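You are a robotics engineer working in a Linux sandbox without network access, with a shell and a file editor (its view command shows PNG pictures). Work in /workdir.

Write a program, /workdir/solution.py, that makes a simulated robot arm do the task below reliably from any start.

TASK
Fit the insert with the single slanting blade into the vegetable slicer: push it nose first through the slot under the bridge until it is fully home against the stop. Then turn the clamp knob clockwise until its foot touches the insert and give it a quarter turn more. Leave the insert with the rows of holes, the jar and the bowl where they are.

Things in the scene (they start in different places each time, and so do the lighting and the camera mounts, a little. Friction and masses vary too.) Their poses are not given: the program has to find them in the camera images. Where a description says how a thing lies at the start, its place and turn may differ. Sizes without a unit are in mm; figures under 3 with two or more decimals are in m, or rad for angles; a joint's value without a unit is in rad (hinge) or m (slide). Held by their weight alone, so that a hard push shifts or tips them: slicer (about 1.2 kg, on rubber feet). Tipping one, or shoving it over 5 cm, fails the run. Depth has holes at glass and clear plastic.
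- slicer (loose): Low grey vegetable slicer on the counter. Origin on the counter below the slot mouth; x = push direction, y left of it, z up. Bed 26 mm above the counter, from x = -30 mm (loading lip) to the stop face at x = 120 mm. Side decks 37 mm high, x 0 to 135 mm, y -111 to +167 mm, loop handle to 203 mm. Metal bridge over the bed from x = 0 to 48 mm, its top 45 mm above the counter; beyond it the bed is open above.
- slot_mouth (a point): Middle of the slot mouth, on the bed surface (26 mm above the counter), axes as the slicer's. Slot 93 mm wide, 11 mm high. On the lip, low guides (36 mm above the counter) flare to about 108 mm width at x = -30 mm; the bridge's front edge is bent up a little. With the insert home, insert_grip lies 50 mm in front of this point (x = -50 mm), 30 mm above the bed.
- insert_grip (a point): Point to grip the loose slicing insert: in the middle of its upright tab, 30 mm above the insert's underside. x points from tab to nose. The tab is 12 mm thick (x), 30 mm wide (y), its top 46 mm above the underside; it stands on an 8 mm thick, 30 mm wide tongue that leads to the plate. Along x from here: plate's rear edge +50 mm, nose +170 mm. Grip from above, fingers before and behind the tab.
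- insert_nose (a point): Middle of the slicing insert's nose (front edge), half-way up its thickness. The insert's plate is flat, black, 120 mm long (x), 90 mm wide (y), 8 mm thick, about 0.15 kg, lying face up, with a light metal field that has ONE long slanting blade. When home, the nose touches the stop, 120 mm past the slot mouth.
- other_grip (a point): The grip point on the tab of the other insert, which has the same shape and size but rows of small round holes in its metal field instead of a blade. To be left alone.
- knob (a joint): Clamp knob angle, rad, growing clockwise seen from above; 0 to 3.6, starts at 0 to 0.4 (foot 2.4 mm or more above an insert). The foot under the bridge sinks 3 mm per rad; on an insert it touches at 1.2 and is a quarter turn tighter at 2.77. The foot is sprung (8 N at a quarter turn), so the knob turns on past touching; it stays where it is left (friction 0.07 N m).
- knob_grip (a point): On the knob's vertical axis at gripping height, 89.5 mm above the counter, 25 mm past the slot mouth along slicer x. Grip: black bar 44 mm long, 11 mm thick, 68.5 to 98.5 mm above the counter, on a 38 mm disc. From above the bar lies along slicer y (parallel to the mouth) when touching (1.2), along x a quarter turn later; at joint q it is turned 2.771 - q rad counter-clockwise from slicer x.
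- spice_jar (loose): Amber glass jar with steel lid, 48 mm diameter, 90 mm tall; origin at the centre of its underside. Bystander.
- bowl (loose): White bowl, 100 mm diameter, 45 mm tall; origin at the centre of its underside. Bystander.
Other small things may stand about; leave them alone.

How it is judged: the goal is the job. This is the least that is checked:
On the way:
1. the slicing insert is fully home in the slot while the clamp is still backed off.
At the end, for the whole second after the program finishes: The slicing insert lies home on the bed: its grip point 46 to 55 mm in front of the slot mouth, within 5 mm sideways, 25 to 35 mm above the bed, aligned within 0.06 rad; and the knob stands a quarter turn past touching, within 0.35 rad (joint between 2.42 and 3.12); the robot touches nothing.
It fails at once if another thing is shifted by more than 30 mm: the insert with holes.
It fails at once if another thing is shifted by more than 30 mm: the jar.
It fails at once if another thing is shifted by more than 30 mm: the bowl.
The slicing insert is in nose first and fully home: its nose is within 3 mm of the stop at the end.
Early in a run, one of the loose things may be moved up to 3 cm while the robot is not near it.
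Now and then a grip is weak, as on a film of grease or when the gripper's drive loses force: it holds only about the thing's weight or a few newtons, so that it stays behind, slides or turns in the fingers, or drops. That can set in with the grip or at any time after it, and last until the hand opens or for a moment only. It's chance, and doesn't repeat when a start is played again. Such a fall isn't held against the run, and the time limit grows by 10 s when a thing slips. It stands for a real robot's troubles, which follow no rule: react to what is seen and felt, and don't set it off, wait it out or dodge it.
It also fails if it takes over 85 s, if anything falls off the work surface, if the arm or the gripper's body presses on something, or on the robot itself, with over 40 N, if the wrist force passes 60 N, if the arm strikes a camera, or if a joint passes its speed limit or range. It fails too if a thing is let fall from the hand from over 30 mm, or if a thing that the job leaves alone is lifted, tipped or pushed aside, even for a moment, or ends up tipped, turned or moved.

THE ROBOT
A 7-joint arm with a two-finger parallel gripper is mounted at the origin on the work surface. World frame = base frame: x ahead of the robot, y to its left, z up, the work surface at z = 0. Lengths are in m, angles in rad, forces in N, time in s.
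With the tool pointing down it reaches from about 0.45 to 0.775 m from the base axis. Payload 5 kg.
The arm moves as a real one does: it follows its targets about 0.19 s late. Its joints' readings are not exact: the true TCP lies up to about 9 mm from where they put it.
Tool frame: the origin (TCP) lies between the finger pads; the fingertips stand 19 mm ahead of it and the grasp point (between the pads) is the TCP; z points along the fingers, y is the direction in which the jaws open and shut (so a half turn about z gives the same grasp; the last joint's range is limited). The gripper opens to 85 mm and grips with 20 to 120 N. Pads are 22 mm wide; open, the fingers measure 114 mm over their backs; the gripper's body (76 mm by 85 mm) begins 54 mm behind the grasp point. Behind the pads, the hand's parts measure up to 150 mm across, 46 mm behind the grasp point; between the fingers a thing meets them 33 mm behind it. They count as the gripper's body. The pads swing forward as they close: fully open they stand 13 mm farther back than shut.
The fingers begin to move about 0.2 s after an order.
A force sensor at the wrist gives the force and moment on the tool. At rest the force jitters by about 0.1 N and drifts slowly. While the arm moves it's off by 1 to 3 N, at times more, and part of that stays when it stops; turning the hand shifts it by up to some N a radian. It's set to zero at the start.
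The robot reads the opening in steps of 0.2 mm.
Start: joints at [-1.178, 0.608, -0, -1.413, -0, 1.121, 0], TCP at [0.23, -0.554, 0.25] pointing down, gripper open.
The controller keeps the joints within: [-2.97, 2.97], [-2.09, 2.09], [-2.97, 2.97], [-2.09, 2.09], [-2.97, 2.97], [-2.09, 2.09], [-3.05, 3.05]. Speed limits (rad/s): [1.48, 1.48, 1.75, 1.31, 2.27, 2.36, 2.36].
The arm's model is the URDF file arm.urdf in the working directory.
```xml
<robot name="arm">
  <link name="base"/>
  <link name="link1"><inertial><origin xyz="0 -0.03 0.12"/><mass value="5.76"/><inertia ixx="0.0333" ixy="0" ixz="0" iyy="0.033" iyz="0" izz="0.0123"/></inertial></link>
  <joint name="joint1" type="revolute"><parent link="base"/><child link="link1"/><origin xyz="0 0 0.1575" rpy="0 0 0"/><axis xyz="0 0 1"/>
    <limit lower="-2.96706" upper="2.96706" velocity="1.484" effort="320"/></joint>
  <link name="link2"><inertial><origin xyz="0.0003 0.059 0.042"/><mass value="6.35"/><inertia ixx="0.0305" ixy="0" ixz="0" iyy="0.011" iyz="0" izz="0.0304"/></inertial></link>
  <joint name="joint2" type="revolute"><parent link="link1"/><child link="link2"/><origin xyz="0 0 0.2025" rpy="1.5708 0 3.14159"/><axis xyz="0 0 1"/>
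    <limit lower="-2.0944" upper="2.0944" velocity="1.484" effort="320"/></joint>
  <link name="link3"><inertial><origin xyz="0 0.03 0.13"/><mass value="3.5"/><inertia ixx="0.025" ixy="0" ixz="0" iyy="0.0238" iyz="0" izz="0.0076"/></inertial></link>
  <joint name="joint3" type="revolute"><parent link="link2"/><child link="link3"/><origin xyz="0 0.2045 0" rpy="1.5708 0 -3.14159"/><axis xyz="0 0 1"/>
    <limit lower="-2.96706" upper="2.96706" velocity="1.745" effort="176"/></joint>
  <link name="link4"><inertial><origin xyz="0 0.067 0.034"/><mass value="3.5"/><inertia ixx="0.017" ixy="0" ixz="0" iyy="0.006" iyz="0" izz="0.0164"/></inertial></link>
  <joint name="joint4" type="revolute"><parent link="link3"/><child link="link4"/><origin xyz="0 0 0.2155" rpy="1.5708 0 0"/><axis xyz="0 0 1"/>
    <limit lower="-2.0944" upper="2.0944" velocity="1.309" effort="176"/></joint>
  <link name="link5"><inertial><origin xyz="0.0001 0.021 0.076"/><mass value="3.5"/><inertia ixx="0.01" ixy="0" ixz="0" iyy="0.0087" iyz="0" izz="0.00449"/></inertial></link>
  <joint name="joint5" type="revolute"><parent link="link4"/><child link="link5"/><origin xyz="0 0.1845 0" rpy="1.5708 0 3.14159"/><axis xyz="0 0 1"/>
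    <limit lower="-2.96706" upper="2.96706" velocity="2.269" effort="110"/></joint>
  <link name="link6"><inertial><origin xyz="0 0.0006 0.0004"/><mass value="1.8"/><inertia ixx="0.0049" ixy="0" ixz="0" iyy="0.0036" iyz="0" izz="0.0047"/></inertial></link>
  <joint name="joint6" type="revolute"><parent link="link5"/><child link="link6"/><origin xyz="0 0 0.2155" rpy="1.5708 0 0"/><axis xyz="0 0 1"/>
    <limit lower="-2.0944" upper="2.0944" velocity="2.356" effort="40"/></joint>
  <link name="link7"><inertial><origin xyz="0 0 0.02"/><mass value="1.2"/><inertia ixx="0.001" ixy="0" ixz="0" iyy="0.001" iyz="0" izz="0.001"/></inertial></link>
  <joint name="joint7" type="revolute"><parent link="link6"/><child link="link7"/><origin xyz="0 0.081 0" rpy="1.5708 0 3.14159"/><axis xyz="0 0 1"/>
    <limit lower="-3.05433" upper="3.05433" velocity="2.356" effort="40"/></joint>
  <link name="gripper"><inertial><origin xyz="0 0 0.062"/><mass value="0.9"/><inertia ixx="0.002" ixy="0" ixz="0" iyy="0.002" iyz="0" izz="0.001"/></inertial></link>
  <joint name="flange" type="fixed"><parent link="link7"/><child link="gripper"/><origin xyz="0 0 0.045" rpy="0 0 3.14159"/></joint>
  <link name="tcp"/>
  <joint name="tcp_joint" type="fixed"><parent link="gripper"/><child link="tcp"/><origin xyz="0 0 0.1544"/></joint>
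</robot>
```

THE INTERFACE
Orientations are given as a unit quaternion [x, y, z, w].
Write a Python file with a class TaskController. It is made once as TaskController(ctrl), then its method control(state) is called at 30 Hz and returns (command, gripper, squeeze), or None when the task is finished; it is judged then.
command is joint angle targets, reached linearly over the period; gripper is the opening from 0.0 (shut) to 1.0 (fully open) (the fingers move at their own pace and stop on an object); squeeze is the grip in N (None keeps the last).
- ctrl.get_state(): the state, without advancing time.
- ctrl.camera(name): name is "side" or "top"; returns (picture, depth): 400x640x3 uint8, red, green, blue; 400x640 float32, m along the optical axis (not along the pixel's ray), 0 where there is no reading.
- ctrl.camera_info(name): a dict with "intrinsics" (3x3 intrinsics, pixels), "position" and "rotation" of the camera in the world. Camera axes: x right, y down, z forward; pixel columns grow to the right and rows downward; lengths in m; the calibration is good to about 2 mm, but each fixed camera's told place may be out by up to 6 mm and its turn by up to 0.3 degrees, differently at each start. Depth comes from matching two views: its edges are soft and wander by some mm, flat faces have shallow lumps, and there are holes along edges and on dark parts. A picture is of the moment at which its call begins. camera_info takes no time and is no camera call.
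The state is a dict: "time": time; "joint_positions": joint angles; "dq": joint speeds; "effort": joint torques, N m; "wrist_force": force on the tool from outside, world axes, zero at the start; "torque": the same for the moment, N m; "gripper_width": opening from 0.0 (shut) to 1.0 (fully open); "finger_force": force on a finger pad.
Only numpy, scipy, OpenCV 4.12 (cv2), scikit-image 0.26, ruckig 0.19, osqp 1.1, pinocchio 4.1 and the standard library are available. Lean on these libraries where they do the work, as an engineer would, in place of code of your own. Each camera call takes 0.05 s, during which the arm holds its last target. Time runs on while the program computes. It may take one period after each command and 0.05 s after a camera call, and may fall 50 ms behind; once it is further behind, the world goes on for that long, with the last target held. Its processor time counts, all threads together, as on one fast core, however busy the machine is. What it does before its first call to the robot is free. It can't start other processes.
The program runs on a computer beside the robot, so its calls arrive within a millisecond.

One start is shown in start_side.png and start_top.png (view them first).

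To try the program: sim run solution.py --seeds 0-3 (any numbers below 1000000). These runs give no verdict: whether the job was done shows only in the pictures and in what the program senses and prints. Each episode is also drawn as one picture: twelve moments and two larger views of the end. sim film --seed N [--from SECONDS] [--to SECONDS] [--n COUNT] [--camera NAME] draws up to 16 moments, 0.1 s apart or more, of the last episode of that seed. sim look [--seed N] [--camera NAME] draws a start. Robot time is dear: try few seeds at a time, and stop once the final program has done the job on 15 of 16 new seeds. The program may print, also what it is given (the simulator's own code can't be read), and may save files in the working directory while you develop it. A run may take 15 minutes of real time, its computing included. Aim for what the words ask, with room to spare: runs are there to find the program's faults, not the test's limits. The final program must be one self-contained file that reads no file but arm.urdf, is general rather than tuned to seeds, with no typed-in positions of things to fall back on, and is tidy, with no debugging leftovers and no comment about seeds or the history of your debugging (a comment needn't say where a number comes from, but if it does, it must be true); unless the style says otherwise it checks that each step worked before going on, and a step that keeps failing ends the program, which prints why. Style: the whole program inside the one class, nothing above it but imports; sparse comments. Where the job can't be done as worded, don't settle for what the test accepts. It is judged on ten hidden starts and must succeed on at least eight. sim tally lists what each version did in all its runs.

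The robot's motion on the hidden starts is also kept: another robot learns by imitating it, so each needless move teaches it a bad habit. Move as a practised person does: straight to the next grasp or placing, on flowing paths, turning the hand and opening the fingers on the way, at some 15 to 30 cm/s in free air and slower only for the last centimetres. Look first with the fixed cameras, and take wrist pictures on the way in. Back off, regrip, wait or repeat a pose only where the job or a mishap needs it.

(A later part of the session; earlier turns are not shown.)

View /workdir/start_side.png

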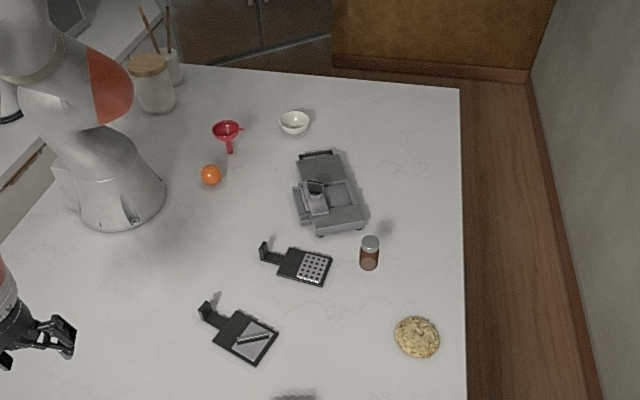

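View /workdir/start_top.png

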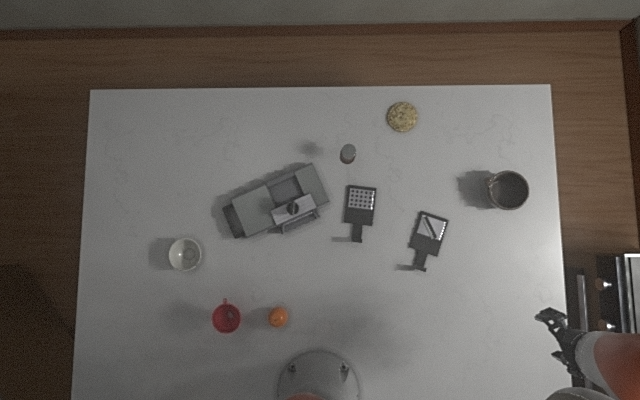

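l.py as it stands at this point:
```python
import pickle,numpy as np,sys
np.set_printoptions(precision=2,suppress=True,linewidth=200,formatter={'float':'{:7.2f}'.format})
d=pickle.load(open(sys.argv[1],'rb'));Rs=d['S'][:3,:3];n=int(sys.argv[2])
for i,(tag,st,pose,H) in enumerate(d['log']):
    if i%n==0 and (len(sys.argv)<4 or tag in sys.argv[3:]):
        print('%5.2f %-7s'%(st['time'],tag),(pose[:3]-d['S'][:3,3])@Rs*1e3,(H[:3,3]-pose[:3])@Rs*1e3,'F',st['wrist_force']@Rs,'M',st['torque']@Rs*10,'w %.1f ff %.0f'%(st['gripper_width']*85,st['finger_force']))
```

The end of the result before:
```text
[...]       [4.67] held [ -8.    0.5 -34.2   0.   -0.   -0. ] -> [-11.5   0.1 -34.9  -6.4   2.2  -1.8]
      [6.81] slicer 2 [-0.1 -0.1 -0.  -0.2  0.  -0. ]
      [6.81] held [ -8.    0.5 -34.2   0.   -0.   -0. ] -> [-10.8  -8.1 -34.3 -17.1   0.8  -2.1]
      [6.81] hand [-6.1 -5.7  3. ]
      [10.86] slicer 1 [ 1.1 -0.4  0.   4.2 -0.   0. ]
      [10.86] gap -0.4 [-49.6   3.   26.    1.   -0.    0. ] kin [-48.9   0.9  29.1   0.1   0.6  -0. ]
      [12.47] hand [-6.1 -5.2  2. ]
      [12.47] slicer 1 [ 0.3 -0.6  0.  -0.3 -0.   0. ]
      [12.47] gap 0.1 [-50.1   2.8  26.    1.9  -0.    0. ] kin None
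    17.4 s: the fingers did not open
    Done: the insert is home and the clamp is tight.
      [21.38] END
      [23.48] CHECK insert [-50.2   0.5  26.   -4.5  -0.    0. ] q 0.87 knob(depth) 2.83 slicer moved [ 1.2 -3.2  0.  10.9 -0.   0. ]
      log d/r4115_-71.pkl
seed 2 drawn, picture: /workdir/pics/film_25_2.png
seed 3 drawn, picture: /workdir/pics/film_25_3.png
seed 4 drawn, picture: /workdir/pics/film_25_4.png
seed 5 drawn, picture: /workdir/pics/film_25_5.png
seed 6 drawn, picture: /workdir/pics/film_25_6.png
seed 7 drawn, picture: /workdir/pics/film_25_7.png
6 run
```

```bash
cd /workdir; python l.py d/r4261_193.pkl 3 | awk '($1>12.4 && $1<13.6)||($1>15.4 && $1<19)'; echo; python l.py d/r4158_-107.pkl 2 | awk '$1>12.4 && $1<15.2'; echo; python l.py d/r4247_142.pkl 1 | awk '$1>4.2 && $1<5.7'
```

```text
12.45 _descend [  26.89    4.77   97.05] [  -1.13   -0.44   18.95] F [   0.19    0.12   -0.34] M [   0.39   -0.50    0.54] w 34.0 ff 0
12.55 _descend [  26.89    4.77   92.62] [  -0.38   -0.15   14.40] F [   0.54   -1.26   -1.77] M [   0.29   -0.33    0.50] w 34.0 ff 0
12.65 _descend [  26.89    4.77   92.00] [  -0.17   -0.06    7.32] F [   0.06   -0.79   -1.15] M [   0.25   -0.45    0.44] w 34.0 ff 0
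12.75 _clamp  [  26.89    4.77   92.00] [  -0.12   -0.04    2.78] F [   0.45   -0.10   -1.36] M [   0.24   -0.43    0.30] w 34.0 ff 0
12.85 _clamp  [  26.89    4.77   92.00] [  -0.06   -0.02    0.95] F [  -0.41    0.15   -0.94] M [   0.39   -0.39    0.44] w 34.0 ff 0
12.95 _close_on [  26.89    4.77   92.00] [   0.16    0.18    0.44] F [   1.91    3.33    4.28] M [  17.84   -9.57    0.28] w 25.7 ff 4
13.05 _close_on [  26.89    4.77   92.00] [   0.20   -0.17    0.70] F [  -7.81  -12.04   20.98] M [ -26.85   19.38   -0.12] w 11.0 ff 13
13.15 _clamp  [  26.75    4.66   92.00] [   0.41   -0.01    0.79] F [  -5.00   -4.40   21.17] M [  -6.52    9.57   -0.27] w 10.4 ff 39
13.25 _clamp  [  26.31    4.31   92.00] [   0.85    0.31    0.78] F [  -5.15   -4.24   21.57] M [  -6.10    8.87   -0.22] w 10.4 ff 39
13.35 _clamp  [  26.05    4.06   92.00] [   1.05    0.44    0.80] F [  -2.74   -3.23   19.70] M [  -3.28    3.18    0.05] w 10.4 ff 39
13.45 _clamp  [  26.04    3.97   92.00] [   0.95    0.47    0.82] F [   0.10   -1.59   17.29] M [   1.10   -3.68    1.16] w 10.4 ff 38
13.55 _clamp  [  26.08    3.97   92.00] [   0.85    0.41    0.83] F [   2.19    0.53   15.48] M [   4.42   -7.42    1.18] w 10.4 ff 38
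15.45 _clamp  [  25.28    4.68   92.00] [   0.58    0.12    0.81] F [  -0.47    0.05   18.03] M [   2.66   -2.05    0.88] w 10.4 ff 36
15.55 _clamp  [  25.28    4.68   92.00] [   0.58    0.18    0.81] F [  -1.06   -0.25   17.87] M [   1.77   -1.97    0.88] w 10.4 ff 36
15.65 _clamp  [  25.28    4.68   92.00] [   0.58    0.20    0.81] F [  -0.64   -0.43   17.75] M [   1.86   -1.95    0.84] w 10.4 ff 36
15.75 _clamp  [  25.28    4.68   92.00] [   0.58    0.21    0.81] F [  -0.84   -0.42   17.65] M [   1.68   -1.95    0.85] w 10.4 ff 36
15.85 _clamp  [  25.28    4.68   92.00] [   0.58    0.22    0.81] F [  -1.11    0.06   17.70] M [   1.58   -1.97    0.93] w 10.4 ff 36
15.95 _release [  25.28    4.68   92.00] [   0.58    0.22    0.80] F [  -1.06    0.14   17.76] M [   1.71   -1.94    0.84] w 10.4 ff 36
16.05 _release [  25.28    4.68   92.00] [   0.58    0.22    0.81] F [  -1.01   -0.23   18.02] M [   1.66   -2.05    1.06] w 10.4 ff 36
16.15 _release [  25.28    4.68   92.00] [   0.58    0.22    0.81] F [  -1.01   -0.10   17.99] M [   1.76   -1.94    0.77] w 10.4 ff 36
16.25 _release [  25.28    4.68   92.00] [   0.43   -0.30    0.54] F [   0.71   -5.47   10.59] M [ -10.10   -0.64   -0.04] w 23.6 ff 4
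16.35 _release [  25.28    4.68   92.00] [   0.19   -0.25    0.18] F [   1.27   -3.26    3.97] M [  -7.24   -1.40   -0.07] w 30.0 ff 2
16.45 _release [  25.28    4.68   92.00] [   0.20   -0.27    0.18] F [   1.02   -3.48    4.52] M [  -6.75   -1.27   -0.02] w 30.0 ff 2
16.55 _release [  25.28    4.68   92.00] [   0.20   -0.27    0.18] F [   1.24   -3.46    4.43] M [  -6.69   -1.13   -0.13] w 30.0 ff 2
16.65 _release [  25.28    4.68   92.00] [   0.20   -0.27    0.18] F [   0.86   -3.45    4.29] M [  -6.73   -1.07   -0.18] w 30.0 ff 2
16.75 _release [  25.28    4.68   92.00] [   0.20   -0.26    0.18] F [   1.21   -3.41    4.39] M [  -6.73   -1.23   -0.08] w 30.0 ff 2
16.85 _release [  25.28    4.68   92.00] [   0.20   -0.26    0.18] F [   1.09   -3.60    4.40] M [  -6.70   -1.24   -0.13] w 30.0 ff 2
16.95 _recover_knob [  25.28    4.68   92.00] [   0.20   -0.26    0.18] F [   1.18   -3.53    4.18] M [  -6.66   -1.23   -0.03] w 30.0 ff 2
17.05 _recover_knob [  25.28    4.68   92.00] [   0.20   -0.26    0.18] F [   1.14   -3.53    4.35] M [  -6.72   -1.13   -0.21] w 30.0 ff 2
17.15 _recover_knob [  25.28    4.68   92.00] [   0.20   -0.26    0.18] F [   1.15   -3.27    4.33] M [  -6.65   -1.17   -0.12] w 30.0 ff 2
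17.25 _release [  25.28    4.68   92.00] [   0.20   -0.27    0.18] F [   1.15   -3.47    4.33] M [  -6.70   -1.25    0.05] w 30.0 ff 2
17.35 _release [  25.28    4.68   92.00] [   0.20   -0.27    0.18] F [   1.13   -3.43    4.33] M [  -6.75   -1.04   -0.26] w 30.0 ff 2
17.45 _recover_knob [  25.28    4.68   92.00] [   0.16   -0.22    0.15] F [   0.93   -1.66    2.05] M [   0.05    0.04    0.06] w 33.6 ff 0
17.55 _recover_knob [  25.28    4.68   92.00] [   0.01   -0.01    0.01] F [   0.64   -0.07   -0.14] M [   0.18   -0.05   -0.13] w 36.0 ff 0
17.65 _recover_knob [  25.28    4.68   92.00] [   0.00   -0.00    0.00] F [   0.78   -0.43    0.21] M [   0.10   -0.15   -0.05] w 36.0 ff 0
17.75 _recover_knob [  25.28    4.68   92.00] [   0.00   -0.00    0.00] F [   0.12   -0.56   -0.98] M [   0.15    0.01   -0.27] w 36.0 ff 0
17.85 _recover_knob [  25.28    4.68   92.00] [   0.00    0.00    0.00] F [   0.67    0.12    0.40] M [   0.04   -0.06   -0.04] w 36.0 ff 0
17.95 _recover_knob [  25.28    4.68   92.00] [  -0.00   -0.00   -0.00] F [   0.24   -0.72    0.12] M [   0.01   -0.10    0.06] w 36.0 ff 0
18.05 _recover_knob [  25.28    4.68   92.00] [   0.00    0.00    0.00] F [   0.18   -1.21    1.02] M [  -0.07   -0.29   -0.02] w 36.0 ff 0
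18.15 _clamp  [  25.28    4.68   92.00] [  -0.00    0.00   -0.00] F [   0.92    0.19   -0.40] M [  -0.07   -0.24    0.03] w 36.0 ff 0
18.25 _clamp  [  25.28    4.68   92.00] [   0.00    0.00    0.00] F [   0.78    0.13    0.49] M [  -0.09   -0.10    0.09] w 36.0 ff 0
18.35 _clamp  [  25.28    4.68   92.00] [   0.00   -0.00    0.00] F [   1.10   -0.51    0.97] M [  -3.48   -2.46    0.19] w 32.4 ff 1
18.45 _close_on [  25.28    4.68   92.00] [   0.61    0.04    0.64] F [   2.48   -1.55   14.81] M [  -2.70   -5.74   -1.07] w 18.2 ff 21
18.55 _close_on [  25.28    4.68   92.00] [   0.81    0.06    0.77] F [   2.63   -0.74   13.40] M [  -2.00   -8.28   -0.49] w 10.7 ff 33
18.65 _clamp  [  25.44    4.69   92.00] [   0.64    0.06    0.77] F [   2.94   -0.97   13.84] M [  -2.04   -8.23   -0.50] w 10.7 ff 33
18.75 _clamp  [  25.61    4.69   92.00] [   0.51    0.04    0.77] F [   2.61   -1.07   13.98] M [  -2.27   -6.89   -0.34] w 10.7 ff 33
18.85 _clamp  [  25.74    4.69   92.00] [   0.43    0.02    0.76] F [   2.08   -0.96   14.89] M [  -3.20   -4.72    0.33] w 10.6 ff 33
18.95 _clamp  [  25.74    4.69   92.00] [   0.50    0.01    0.76] F [   0.56   -1.20   15.63] M [  -3.79   -1.93    1.00] w 10.6 ff 33

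12.44 _descend [  30.37    6.82   94.03] [  -0.56   -0.19   17.67] F [   0.53   -0.14   -0.46] M [   1.75   -1.53    0.60] w 34.0 ff 0
12.51 _descend [  30.37    6.82   91.62] [  -0.26   -0.09   14.24] F [   0.91   -0.48   -0.29] M [   1.63   -1.60    0.62] w 34.0 ff 0
12.57 _descend [  30.37    6.82   91.01] [  -0.15   -0.05    9.51] F [   0.81   -0.28   -1.05] M [   1.71   -1.39    0.50] w 34.0 ff 0
12.64 _clamp  [  30.37    6.82   91.00] [  -0.12   -0.04    5.39] F [   0.80    0.44   -0.95] M [   1.79   -1.60    0.65] w 34.0 ff 0
12.71 _clamp  [  30.37    6.82   91.00] [  -0.11   -0.03    2.77] F [   0.84    0.28   -0.99] M [   1.54   -1.52    0.45] w 34.0 ff 0
12.78 _clamp  [  30.37    6.82   91.00] [  -0.08   -0.02    1.36] F [   0.54   -0.11   -0.82] M [   1.53   -1.49    0.53] w 34.0 ff 0
12.84 _clamp  [  30.37    6.82   91.00] [  -0.03   -0.01    0.68] F [   0.62   -0.36    1.47] M [   1.87   -1.00    0.65] w 34.0 ff 2
12.91 _close_on [  30.37    6.82   91.00] [   0.73    0.58    0.88] F [   5.47    6.66   13.58] M [  13.23  -12.31    0.75] w 25.9 ff 8
12.97 _close_on [  30.37    6.82   91.00] [   0.35    0.10    1.08] F [  -5.53   -2.77   33.02] M [ -19.43   28.90    1.12] w 16.2 ff 26
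13.04 _close_on [  30.37    6.82   91.00] [   0.52   -0.06    1.28] F [ -10.16   -7.10   37.24] M [  -2.89    7.34    0.66] w 10.4 ff 48
13.11 _brake  [  30.94    6.84   92.25] [   0.00    0.00    0.00] F [  -6.74   -4.16   34.70] M [  -5.07   10.41    0.58] w 10.4 ff 49
13.18 _recover_knob [  30.94    6.84   92.25] [  -0.01   -0.01    0.01] F [  -6.89   -4.06   34.67] M [  -5.19   10.62    0.68] w 10.4 ff 49
13.24 _recover_knob [  30.94    6.84   92.25] [   0.02   -0.02    0.17] F [  -6.56   -3.38   26.77] M [  -3.29    9.01    0.61] w 10.4 ff 47
13.31 _recover_knob [  30.94    6.84   92.25] [   0.05   -0.03    0.27] F [  -5.66   -2.64   19.41] M [  -2.04    7.03    0.47] w 10.4 ff 45
13.38 _recover_knob [  30.94    6.84   92.25] [   0.06   -0.04    0.32] F [  -5.28   -2.39   15.77] M [  -1.20    5.93    0.53] w 10.4 ff 44
13.44 _release [  30.94    6.84   92.25] [   0.06   -0.04    0.34] F [  -4.57   -2.26   14.05] M [  -0.94    5.40    0.62] w 10.4 ff 44
13.51 _release [  30.94    6.84   92.25] [   0.07   -0.04    0.35] F [  -4.40   -2.14   12.92] M [  -0.68    5.14    0.68] w 10.4 ff 44
13.57 _release [  30.94    6.84   92.25] [   0.07   -0.04    0.36] F [  -4.51   -2.09   12.38] M [  -0.66    5.05    0.65] w 10.4 ff 44
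13.64 _release [  30.94    6.84   92.25] [  -0.07   -0.18    0.31] F [  -6.51   -4.41   13.35] M [ -12.96   15.61    0.79] w 13.9 ff 7
13.71 _release [  30.94    6.84   92.25] [  -0.11   -0.33    0.25] F [  -5.38   -4.09    9.96] M [  -6.48    6.60    0.49] w 23.6 ff 3
13.78 _recover_knob [  30.94    6.84   92.25] [   0.01   -0.10    0.08] F [  -0.32    0.12    0.23] M [   1.54   -1.38    0.59] w 29.8 ff 0
13.84 _recover_knob [  30.94    6.84   92.25] [   0.01   -0.03    0.02] F [  -0.23   -0.33    0.45] M [   0.58   -1.16    0.69] w 30.0 ff 0
13.91 _recover_knob [  30.94    6.84   92.25] [   0.01   -0.04    0.02] F [  -0.31   -0.39    0.69] M [   0.82   -1.11    0.50] w 30.0 ff 0
13.97 _recover_knob [  30.94    6.84   92.25] [   0.01   -0.04    0.02] F [  -0.29   -0.17    0.81] M [   0.67   -1.18    0.67] w 30.0 ff 0
14.04 _clamp  [  30.94    6.84   92.25] [   0.01   -0.03    0.02] F [  -0.24    0.02    0.91] M [   0.92   -1.19    0.66] w 30.0 ff 0
14.11 _clamp  [  30.94    6.84   92.25] [   0.01   -0.03    0.02] F [  -0.21   -0.26    0.57] M [   0.73   -1.06    0.59] w 30.0 ff 0
14.18 _clamp  [  30.94    6.84   92.25] [   0.01   -0.03    0.02] F [  -0.11   -0.12    0.78] M [   0.75   -1.23    0.52] w 30.0 ff 0
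14.24 _clamp  [  30.94    6.84   92.25] [   0.01   -0.04    0.02] F [  -0.45   -0.27    0.89] M [   0.74   -1.19    0.48] w 30.0 ff 0
14.31 _close_on [  30.94    6.84   92.25] [   0.55    0.41    0.33] F [   3.60    4.09    3.91] M [   7.88  -10.12    0.29] w 21.8 ff 4
14.38 _close_on [  30.94    6.84   92.25] [   0.63    0.46    0.47] F [   4.90    4.92    5.98] M [  11.27  -11.38    0.77] w 11.8 ff 4
14.44 _close_on [  30.94    6.84   92.25] [   0.45    0.26    0.50] F [   0.36    1.48   10.51] M [   6.48   -4.52    1.12] w 10.4 ff 35
14.51 _clamp  [  30.94    6.85   92.25] [   0.45    0.26    0.50] F [   0.68    1.50    9.76] M [   6.43   -4.59    1.29] w 10.4 ff 35
14.57 _clamp  [  30.94    6.86   92.25] [   0.45    0.25    0.50] F [   0.50    1.77    9.43] M [   6.40   -4.71    1.25] w 10.4 ff 35
14.64 _clamp  [  30.94    6.88   92.25] [   0.45    0.23    0.50] F [   0.66    1.80    9.64] M [   6.39   -4.59    1.32] w 10.4 ff 35
14.71 _clamp  [  30.94    6.91   92.25] [   0.45    0.21    0.50] F [   0.45    1.86    9.55] M [   6.42   -4.52    1.33] w 10.4 ff 35
14.78 _clamp  [  30.94    6.91   92.25] [   0.45    0.22    0.50] F [   0.57    1.17    9.64] M [   6.33   -4.75    1.36] w 10.4 ff 35
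14.84 _clamp  [  30.94    6.91   92.25] [   0.45    0.25    0.50] F [   0.76    1.31    9.95] M [   6.52   -5.05    1.24] w 10.4 ff 35
14.91 _clamp  [  30.94    6.92   92.25] [   0.46    0.26    0.51] F [   1.17    1.56    8.87] M [   6.90   -5.32    1.32] w 10.4 ff 35
14.97 _clamp  [  30.94    6.93   92.25] [   0.48    0.28    0.51] F [   1.10    1.73    9.03] M [   7.63   -5.97    1.28] w 10.4 ff 35
15.04 _clamp  [  30.94    6.95   92.25] [   0.50    0.29    0.51] F [   1.43    1.72    9.13] M [   8.26   -6.90    1.44] w 10.4 ff 35
15.11 _clamp  [  30.94    7.02   92.25] [   0.53    0.26    0.51] F [   1.48    2.77    8.08] M [   9.24   -8.11    1.35] w 10.4 ff 35
15.18 _clamp  [  31.02    7.18   92.25] [   0.49    0.16    0.52] F [   2.76    3.65    6.85] M [  10.43   -9.53    1.47] w 10.4 ff 35

 4.27 _close_on [-151.86 -382.51   34.00] [  -0.01    0.01    0.14] F [  -0.01   -0.06    0.01] M [  -2.87    0.28    2.03] w 26.8 ff 0
 4.30 _close_on [-151.86 -382.51   34.00] [  -0.01    0.00    0.10] F [  -0.20   -0.14    0.27] M [  -2.99    0.25    2.02] w 21.8 ff 0
 4.33 _close_on [-151.86 -382.51   34.00] [   0.05   -0.03    0.09] F [  -0.81    0.18    0.51] M [  -2.63    1.20    2.00] w 16.8 ff 0
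 4.37 _close_on [-151.86 -382.51   34.00] [   0.03   -0.01    0.06] F [  -2.17    1.57    4.32] M [   2.60    5.81    3.47] w 12.0 ff 12
 4.40 _close_on [-151.86 -382.51   34.00] [   0.31   -0.07    0.21] F [  -2.59    1.85    7.40] M [  -6.91   -3.41    2.03] w 11.2 ff 59
 4.43 _close_on [-151.86 -382.51   34.00] [   0.33   -0.09    0.20] F [  -1.25    0.83    6.64] M [  -7.28   -5.67    2.31] w 11.2 ff 59
 4.47 _carry  [-151.86 -382.51   34.05] [   0.33   -0.10    0.15] F [  -0.50    0.62    7.08] M [  -7.43   -5.56    2.08] w 11.2 ff 59
 4.50 _carry  [-151.86 -382.51   34.35] [   0.33   -0.10   -0.15] F [  -0.48    0.67    7.48] M [  -7.31   -5.61    2.15] w 11.2 ff 59
 4.53 _carry  [-151.86 -382.51   35.10] [   0.33   -0.10   -0.91] F [  -0.56    0.71    7.54] M [  -7.33   -5.64    2.18] w 11.2 ff 59
 4.57 _carry  [-151.86 -382.51   36.44] [   0.33   -0.09   -2.24] F [   0.01    0.52    5.82] M [  -6.44   -7.05    3.17] w 11.2 ff 59
 4.60 _carry  [-151.86 -382.51   38.44] [   0.30   -0.08   -4.22] F [   0.72    0.28    3.90] M [  -6.45   -6.92    3.12] w 11.2 ff 59
 4.63 _carry  [-151.86 -382.51   41.12] [   0.31   -0.07   -6.76] F [   1.06    0.11    3.30] M [  -6.19   -6.52    2.74] w 11.5 ff 31
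 4.67 _carry  [-151.86 -382.51   44.47] [   0.26   -0.07   -9.77] F [   1.21    0.14    2.16] M [  -5.49   -4.77    2.47] w 11.6 ff 21
 4.70 _carry  [-151.86 -382.51   48.43] [   0.18   -0.05  -13.10] F [   0.74    0.03    1.05] M [  -4.79   -3.30    2.25] w 11.6 ff 18
 4.73 _carry  [-151.86 -382.51   52.93] [   0.06   -0.01  -16.58] F [   0.38    0.31   -0.47] M [  -2.84   -0.16    2.20] w 11.6 ff 17
 4.77 _carry  [-151.86 -382.51   57.84] [  -0.07    0.03  -20.01] F [  -0.24    0.41   -1.91] M [  -3.12    0.06    1.94] w 11.6 ff 17
 4.80 _carry  [-151.86 -382.51   63.04] [  -0.12    0.04  -23.19] F [  -0.65    0.04   -2.79] M [  -2.96    0.24    1.86] w 11.6 ff 15
 4.83 _carry  [-151.86 -382.51   68.38] [  -0.12    0.04  -25.96] F [  -0.48    0.21   -2.97] M [  -2.80    0.31    2.03] w 11.6 ff 14
 4.87 _carry  [-151.86 -382.51   73.73] [  -0.10    0.04  -28.18] F [  -0.94    0.55   -2.30] M [  -2.75    0.33    1.90] w 11.6 ff 13
 4.90 _carry  [-151.86 -382.51   78.93] [  -0.08    0.03  -29.76] F [  -0.92    1.09   -2.09] M [  -2.71    0.24    2.11] w 11.6 ff 11
 4.93 _carry  [-151.86 -382.46   83.84] [  -0.04   -0.03  -30.61] F [  -0.75    1.15   -1.86] M [  -2.65    0.55    2.00] w 11.6 ff 10
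 4.97 _carry  [-151.88 -382.30   88.33] [   0.02   -0.21  -30.69] F [  -1.11    1.10   -1.82] M [  -2.76   -0.01    1.78] w 11.6 ff 12
 5.00 _carry  [-151.91 -381.94   92.30] [   0.11   -0.59  -29.99] F [  -0.95    0.98   -2.10] M [  -2.93    0.15    1.94] w 11.5 ff 15
 5.03 _carry  [-151.96 -381.32   95.65] [   0.21   -1.21  -28.55] F [  -0.19    0.87   -1.66] M [  -2.64    0.16    1.81] w 11.3 ff 16
 5.07 _carry  [-152.05 -380.40   98.33] [   0.33   -2.10  -26.42] F [   0.20    1.03   -0.89] M [  -2.87    0.06    1.96] w 11.0 ff 17
 5.10 _brake  [-152.11 -379.61  100.61] [   0.43   -2.80  -24.00] F [   0.19    1.50   -0.12] M [  -2.85    0.14    1.95] w 8.9 ff 0
 5.13 _brake  [-152.17 -378.95  102.51] [   0.50   -3.32  -21.42] F [   0.64    0.79    0.86] M [  -3.02    0.29    2.09] w 3.6 ff 0
 5.17 _brake  [-152.22 -378.43  104.03] [   0.54   -3.56  -18.79] F [   0.89   -0.49    1.48] M [  -2.96    0.23    2.09] w 0.5 ff 0
 5.20 _brake  [-152.25 -378.03  105.17] [   0.53   -3.53  -16.18] F [   0.58   -0.38    1.40] M [  -2.82    0.38    1.89] w 0.0 ff 0
 5.23 _brake  [-152.28 -377.77  105.93] [   0.51   -3.27  -13.60] F [   0.26   -0.23    1.17] M [  -2.91    0.32    2.20] w 0.0 ff 0
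 5.27 _brake  [-152.29 -377.64  106.31] [   0.45   -2.83  -11.06] F [   0.15   -0.04    1.00] M [  -2.82    0.03    1.88] w 0.0 ff 0
 5.30 _brake  [-152.29 -377.64  106.31] [   0.39   -2.27   -8.54] F [   0.27   -0.17    0.37] M [  -2.72    0.03    1.96] w 0.0 ff 0
 5.33 _recover_insert [-152.29 -377.64  106.31] [   0.33   -1.76   -6.43] F [   0.44   -0.13   -0.08] M [  -2.83   -0.03    2.05] w 0.0 ff 0
 5.37 _recover_insert [-152.29 -377.64  106.31] [   0.28   -1.32   -4.71] F [   0.15    0.21    0.27] M [  -2.84    0.17    2.26] w 0.0 ff 0
 5.40 _recover_insert [-152.29 -377.64  106.31] [   0.23   -0.96   -3.38] F [   0.04    0.29    0.25] M [  -2.77   -0.03    2.08] w 0.0 ff 0
 5.43 _recover_insert [-152.29 -377.64  106.31] [   0.19   -0.69   -2.40] F [   0.07    0.13    0.13] M [  -2.88   -0.04    2.14] w 0.0 ff 0
 5.47 _recover_insert [-152.29 -377.64  106.31] [   0.15   -0.49   -1.68] F [   0.04   -0.07    0.08] M [  -2.94   -0.06    2.12] w 0.0 ff 0
 5.50 _recover_insert [-152.29 -377.64  106.31] [   0.12   -0.35   -1.18] F [   0.12   -0.12    0.03] M [  -3.05    0.08    2.30] w 0.0 ff 0
 5.53 _recover_insert [-152.29 -377.64  106.31] [   0.09   -0.24   -0.82] F [   0.20   -0.34    0.01] M [  -3.12   -0.03    2.13] w 0.0 ff 0
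 5.57 _recover_insert [-152.29 -377.64  106.31] [   0.06   -0.17   -0.57] F [   0.24   -0.64   -0.03] M [  -3.00    0.06    2.15] w 0.0 ff 0
 5.60 _release [-152.29 -377.64  106.31] [   0.05   -0.12   -0.40] F [   0.35   -0.69   -0.05] M [  -3.13   -0.07    2.31] w 0.0 ff 0
 5.63 _release [-152.29 -377.64  106.31] [   0.03   -0.08   -0.28] F [   0.16   -0.57   -0.15] M [  -3.18    0.00    2.36] w 0.0 ff 0
 5.67 _release [-152.29 -377.64  106.31] [   0.03   -0.06   -0.19] F [  -0.09   -0.56   -0.17] M [  -3.14    0.05    2.16] w 0.0 ff 0
```

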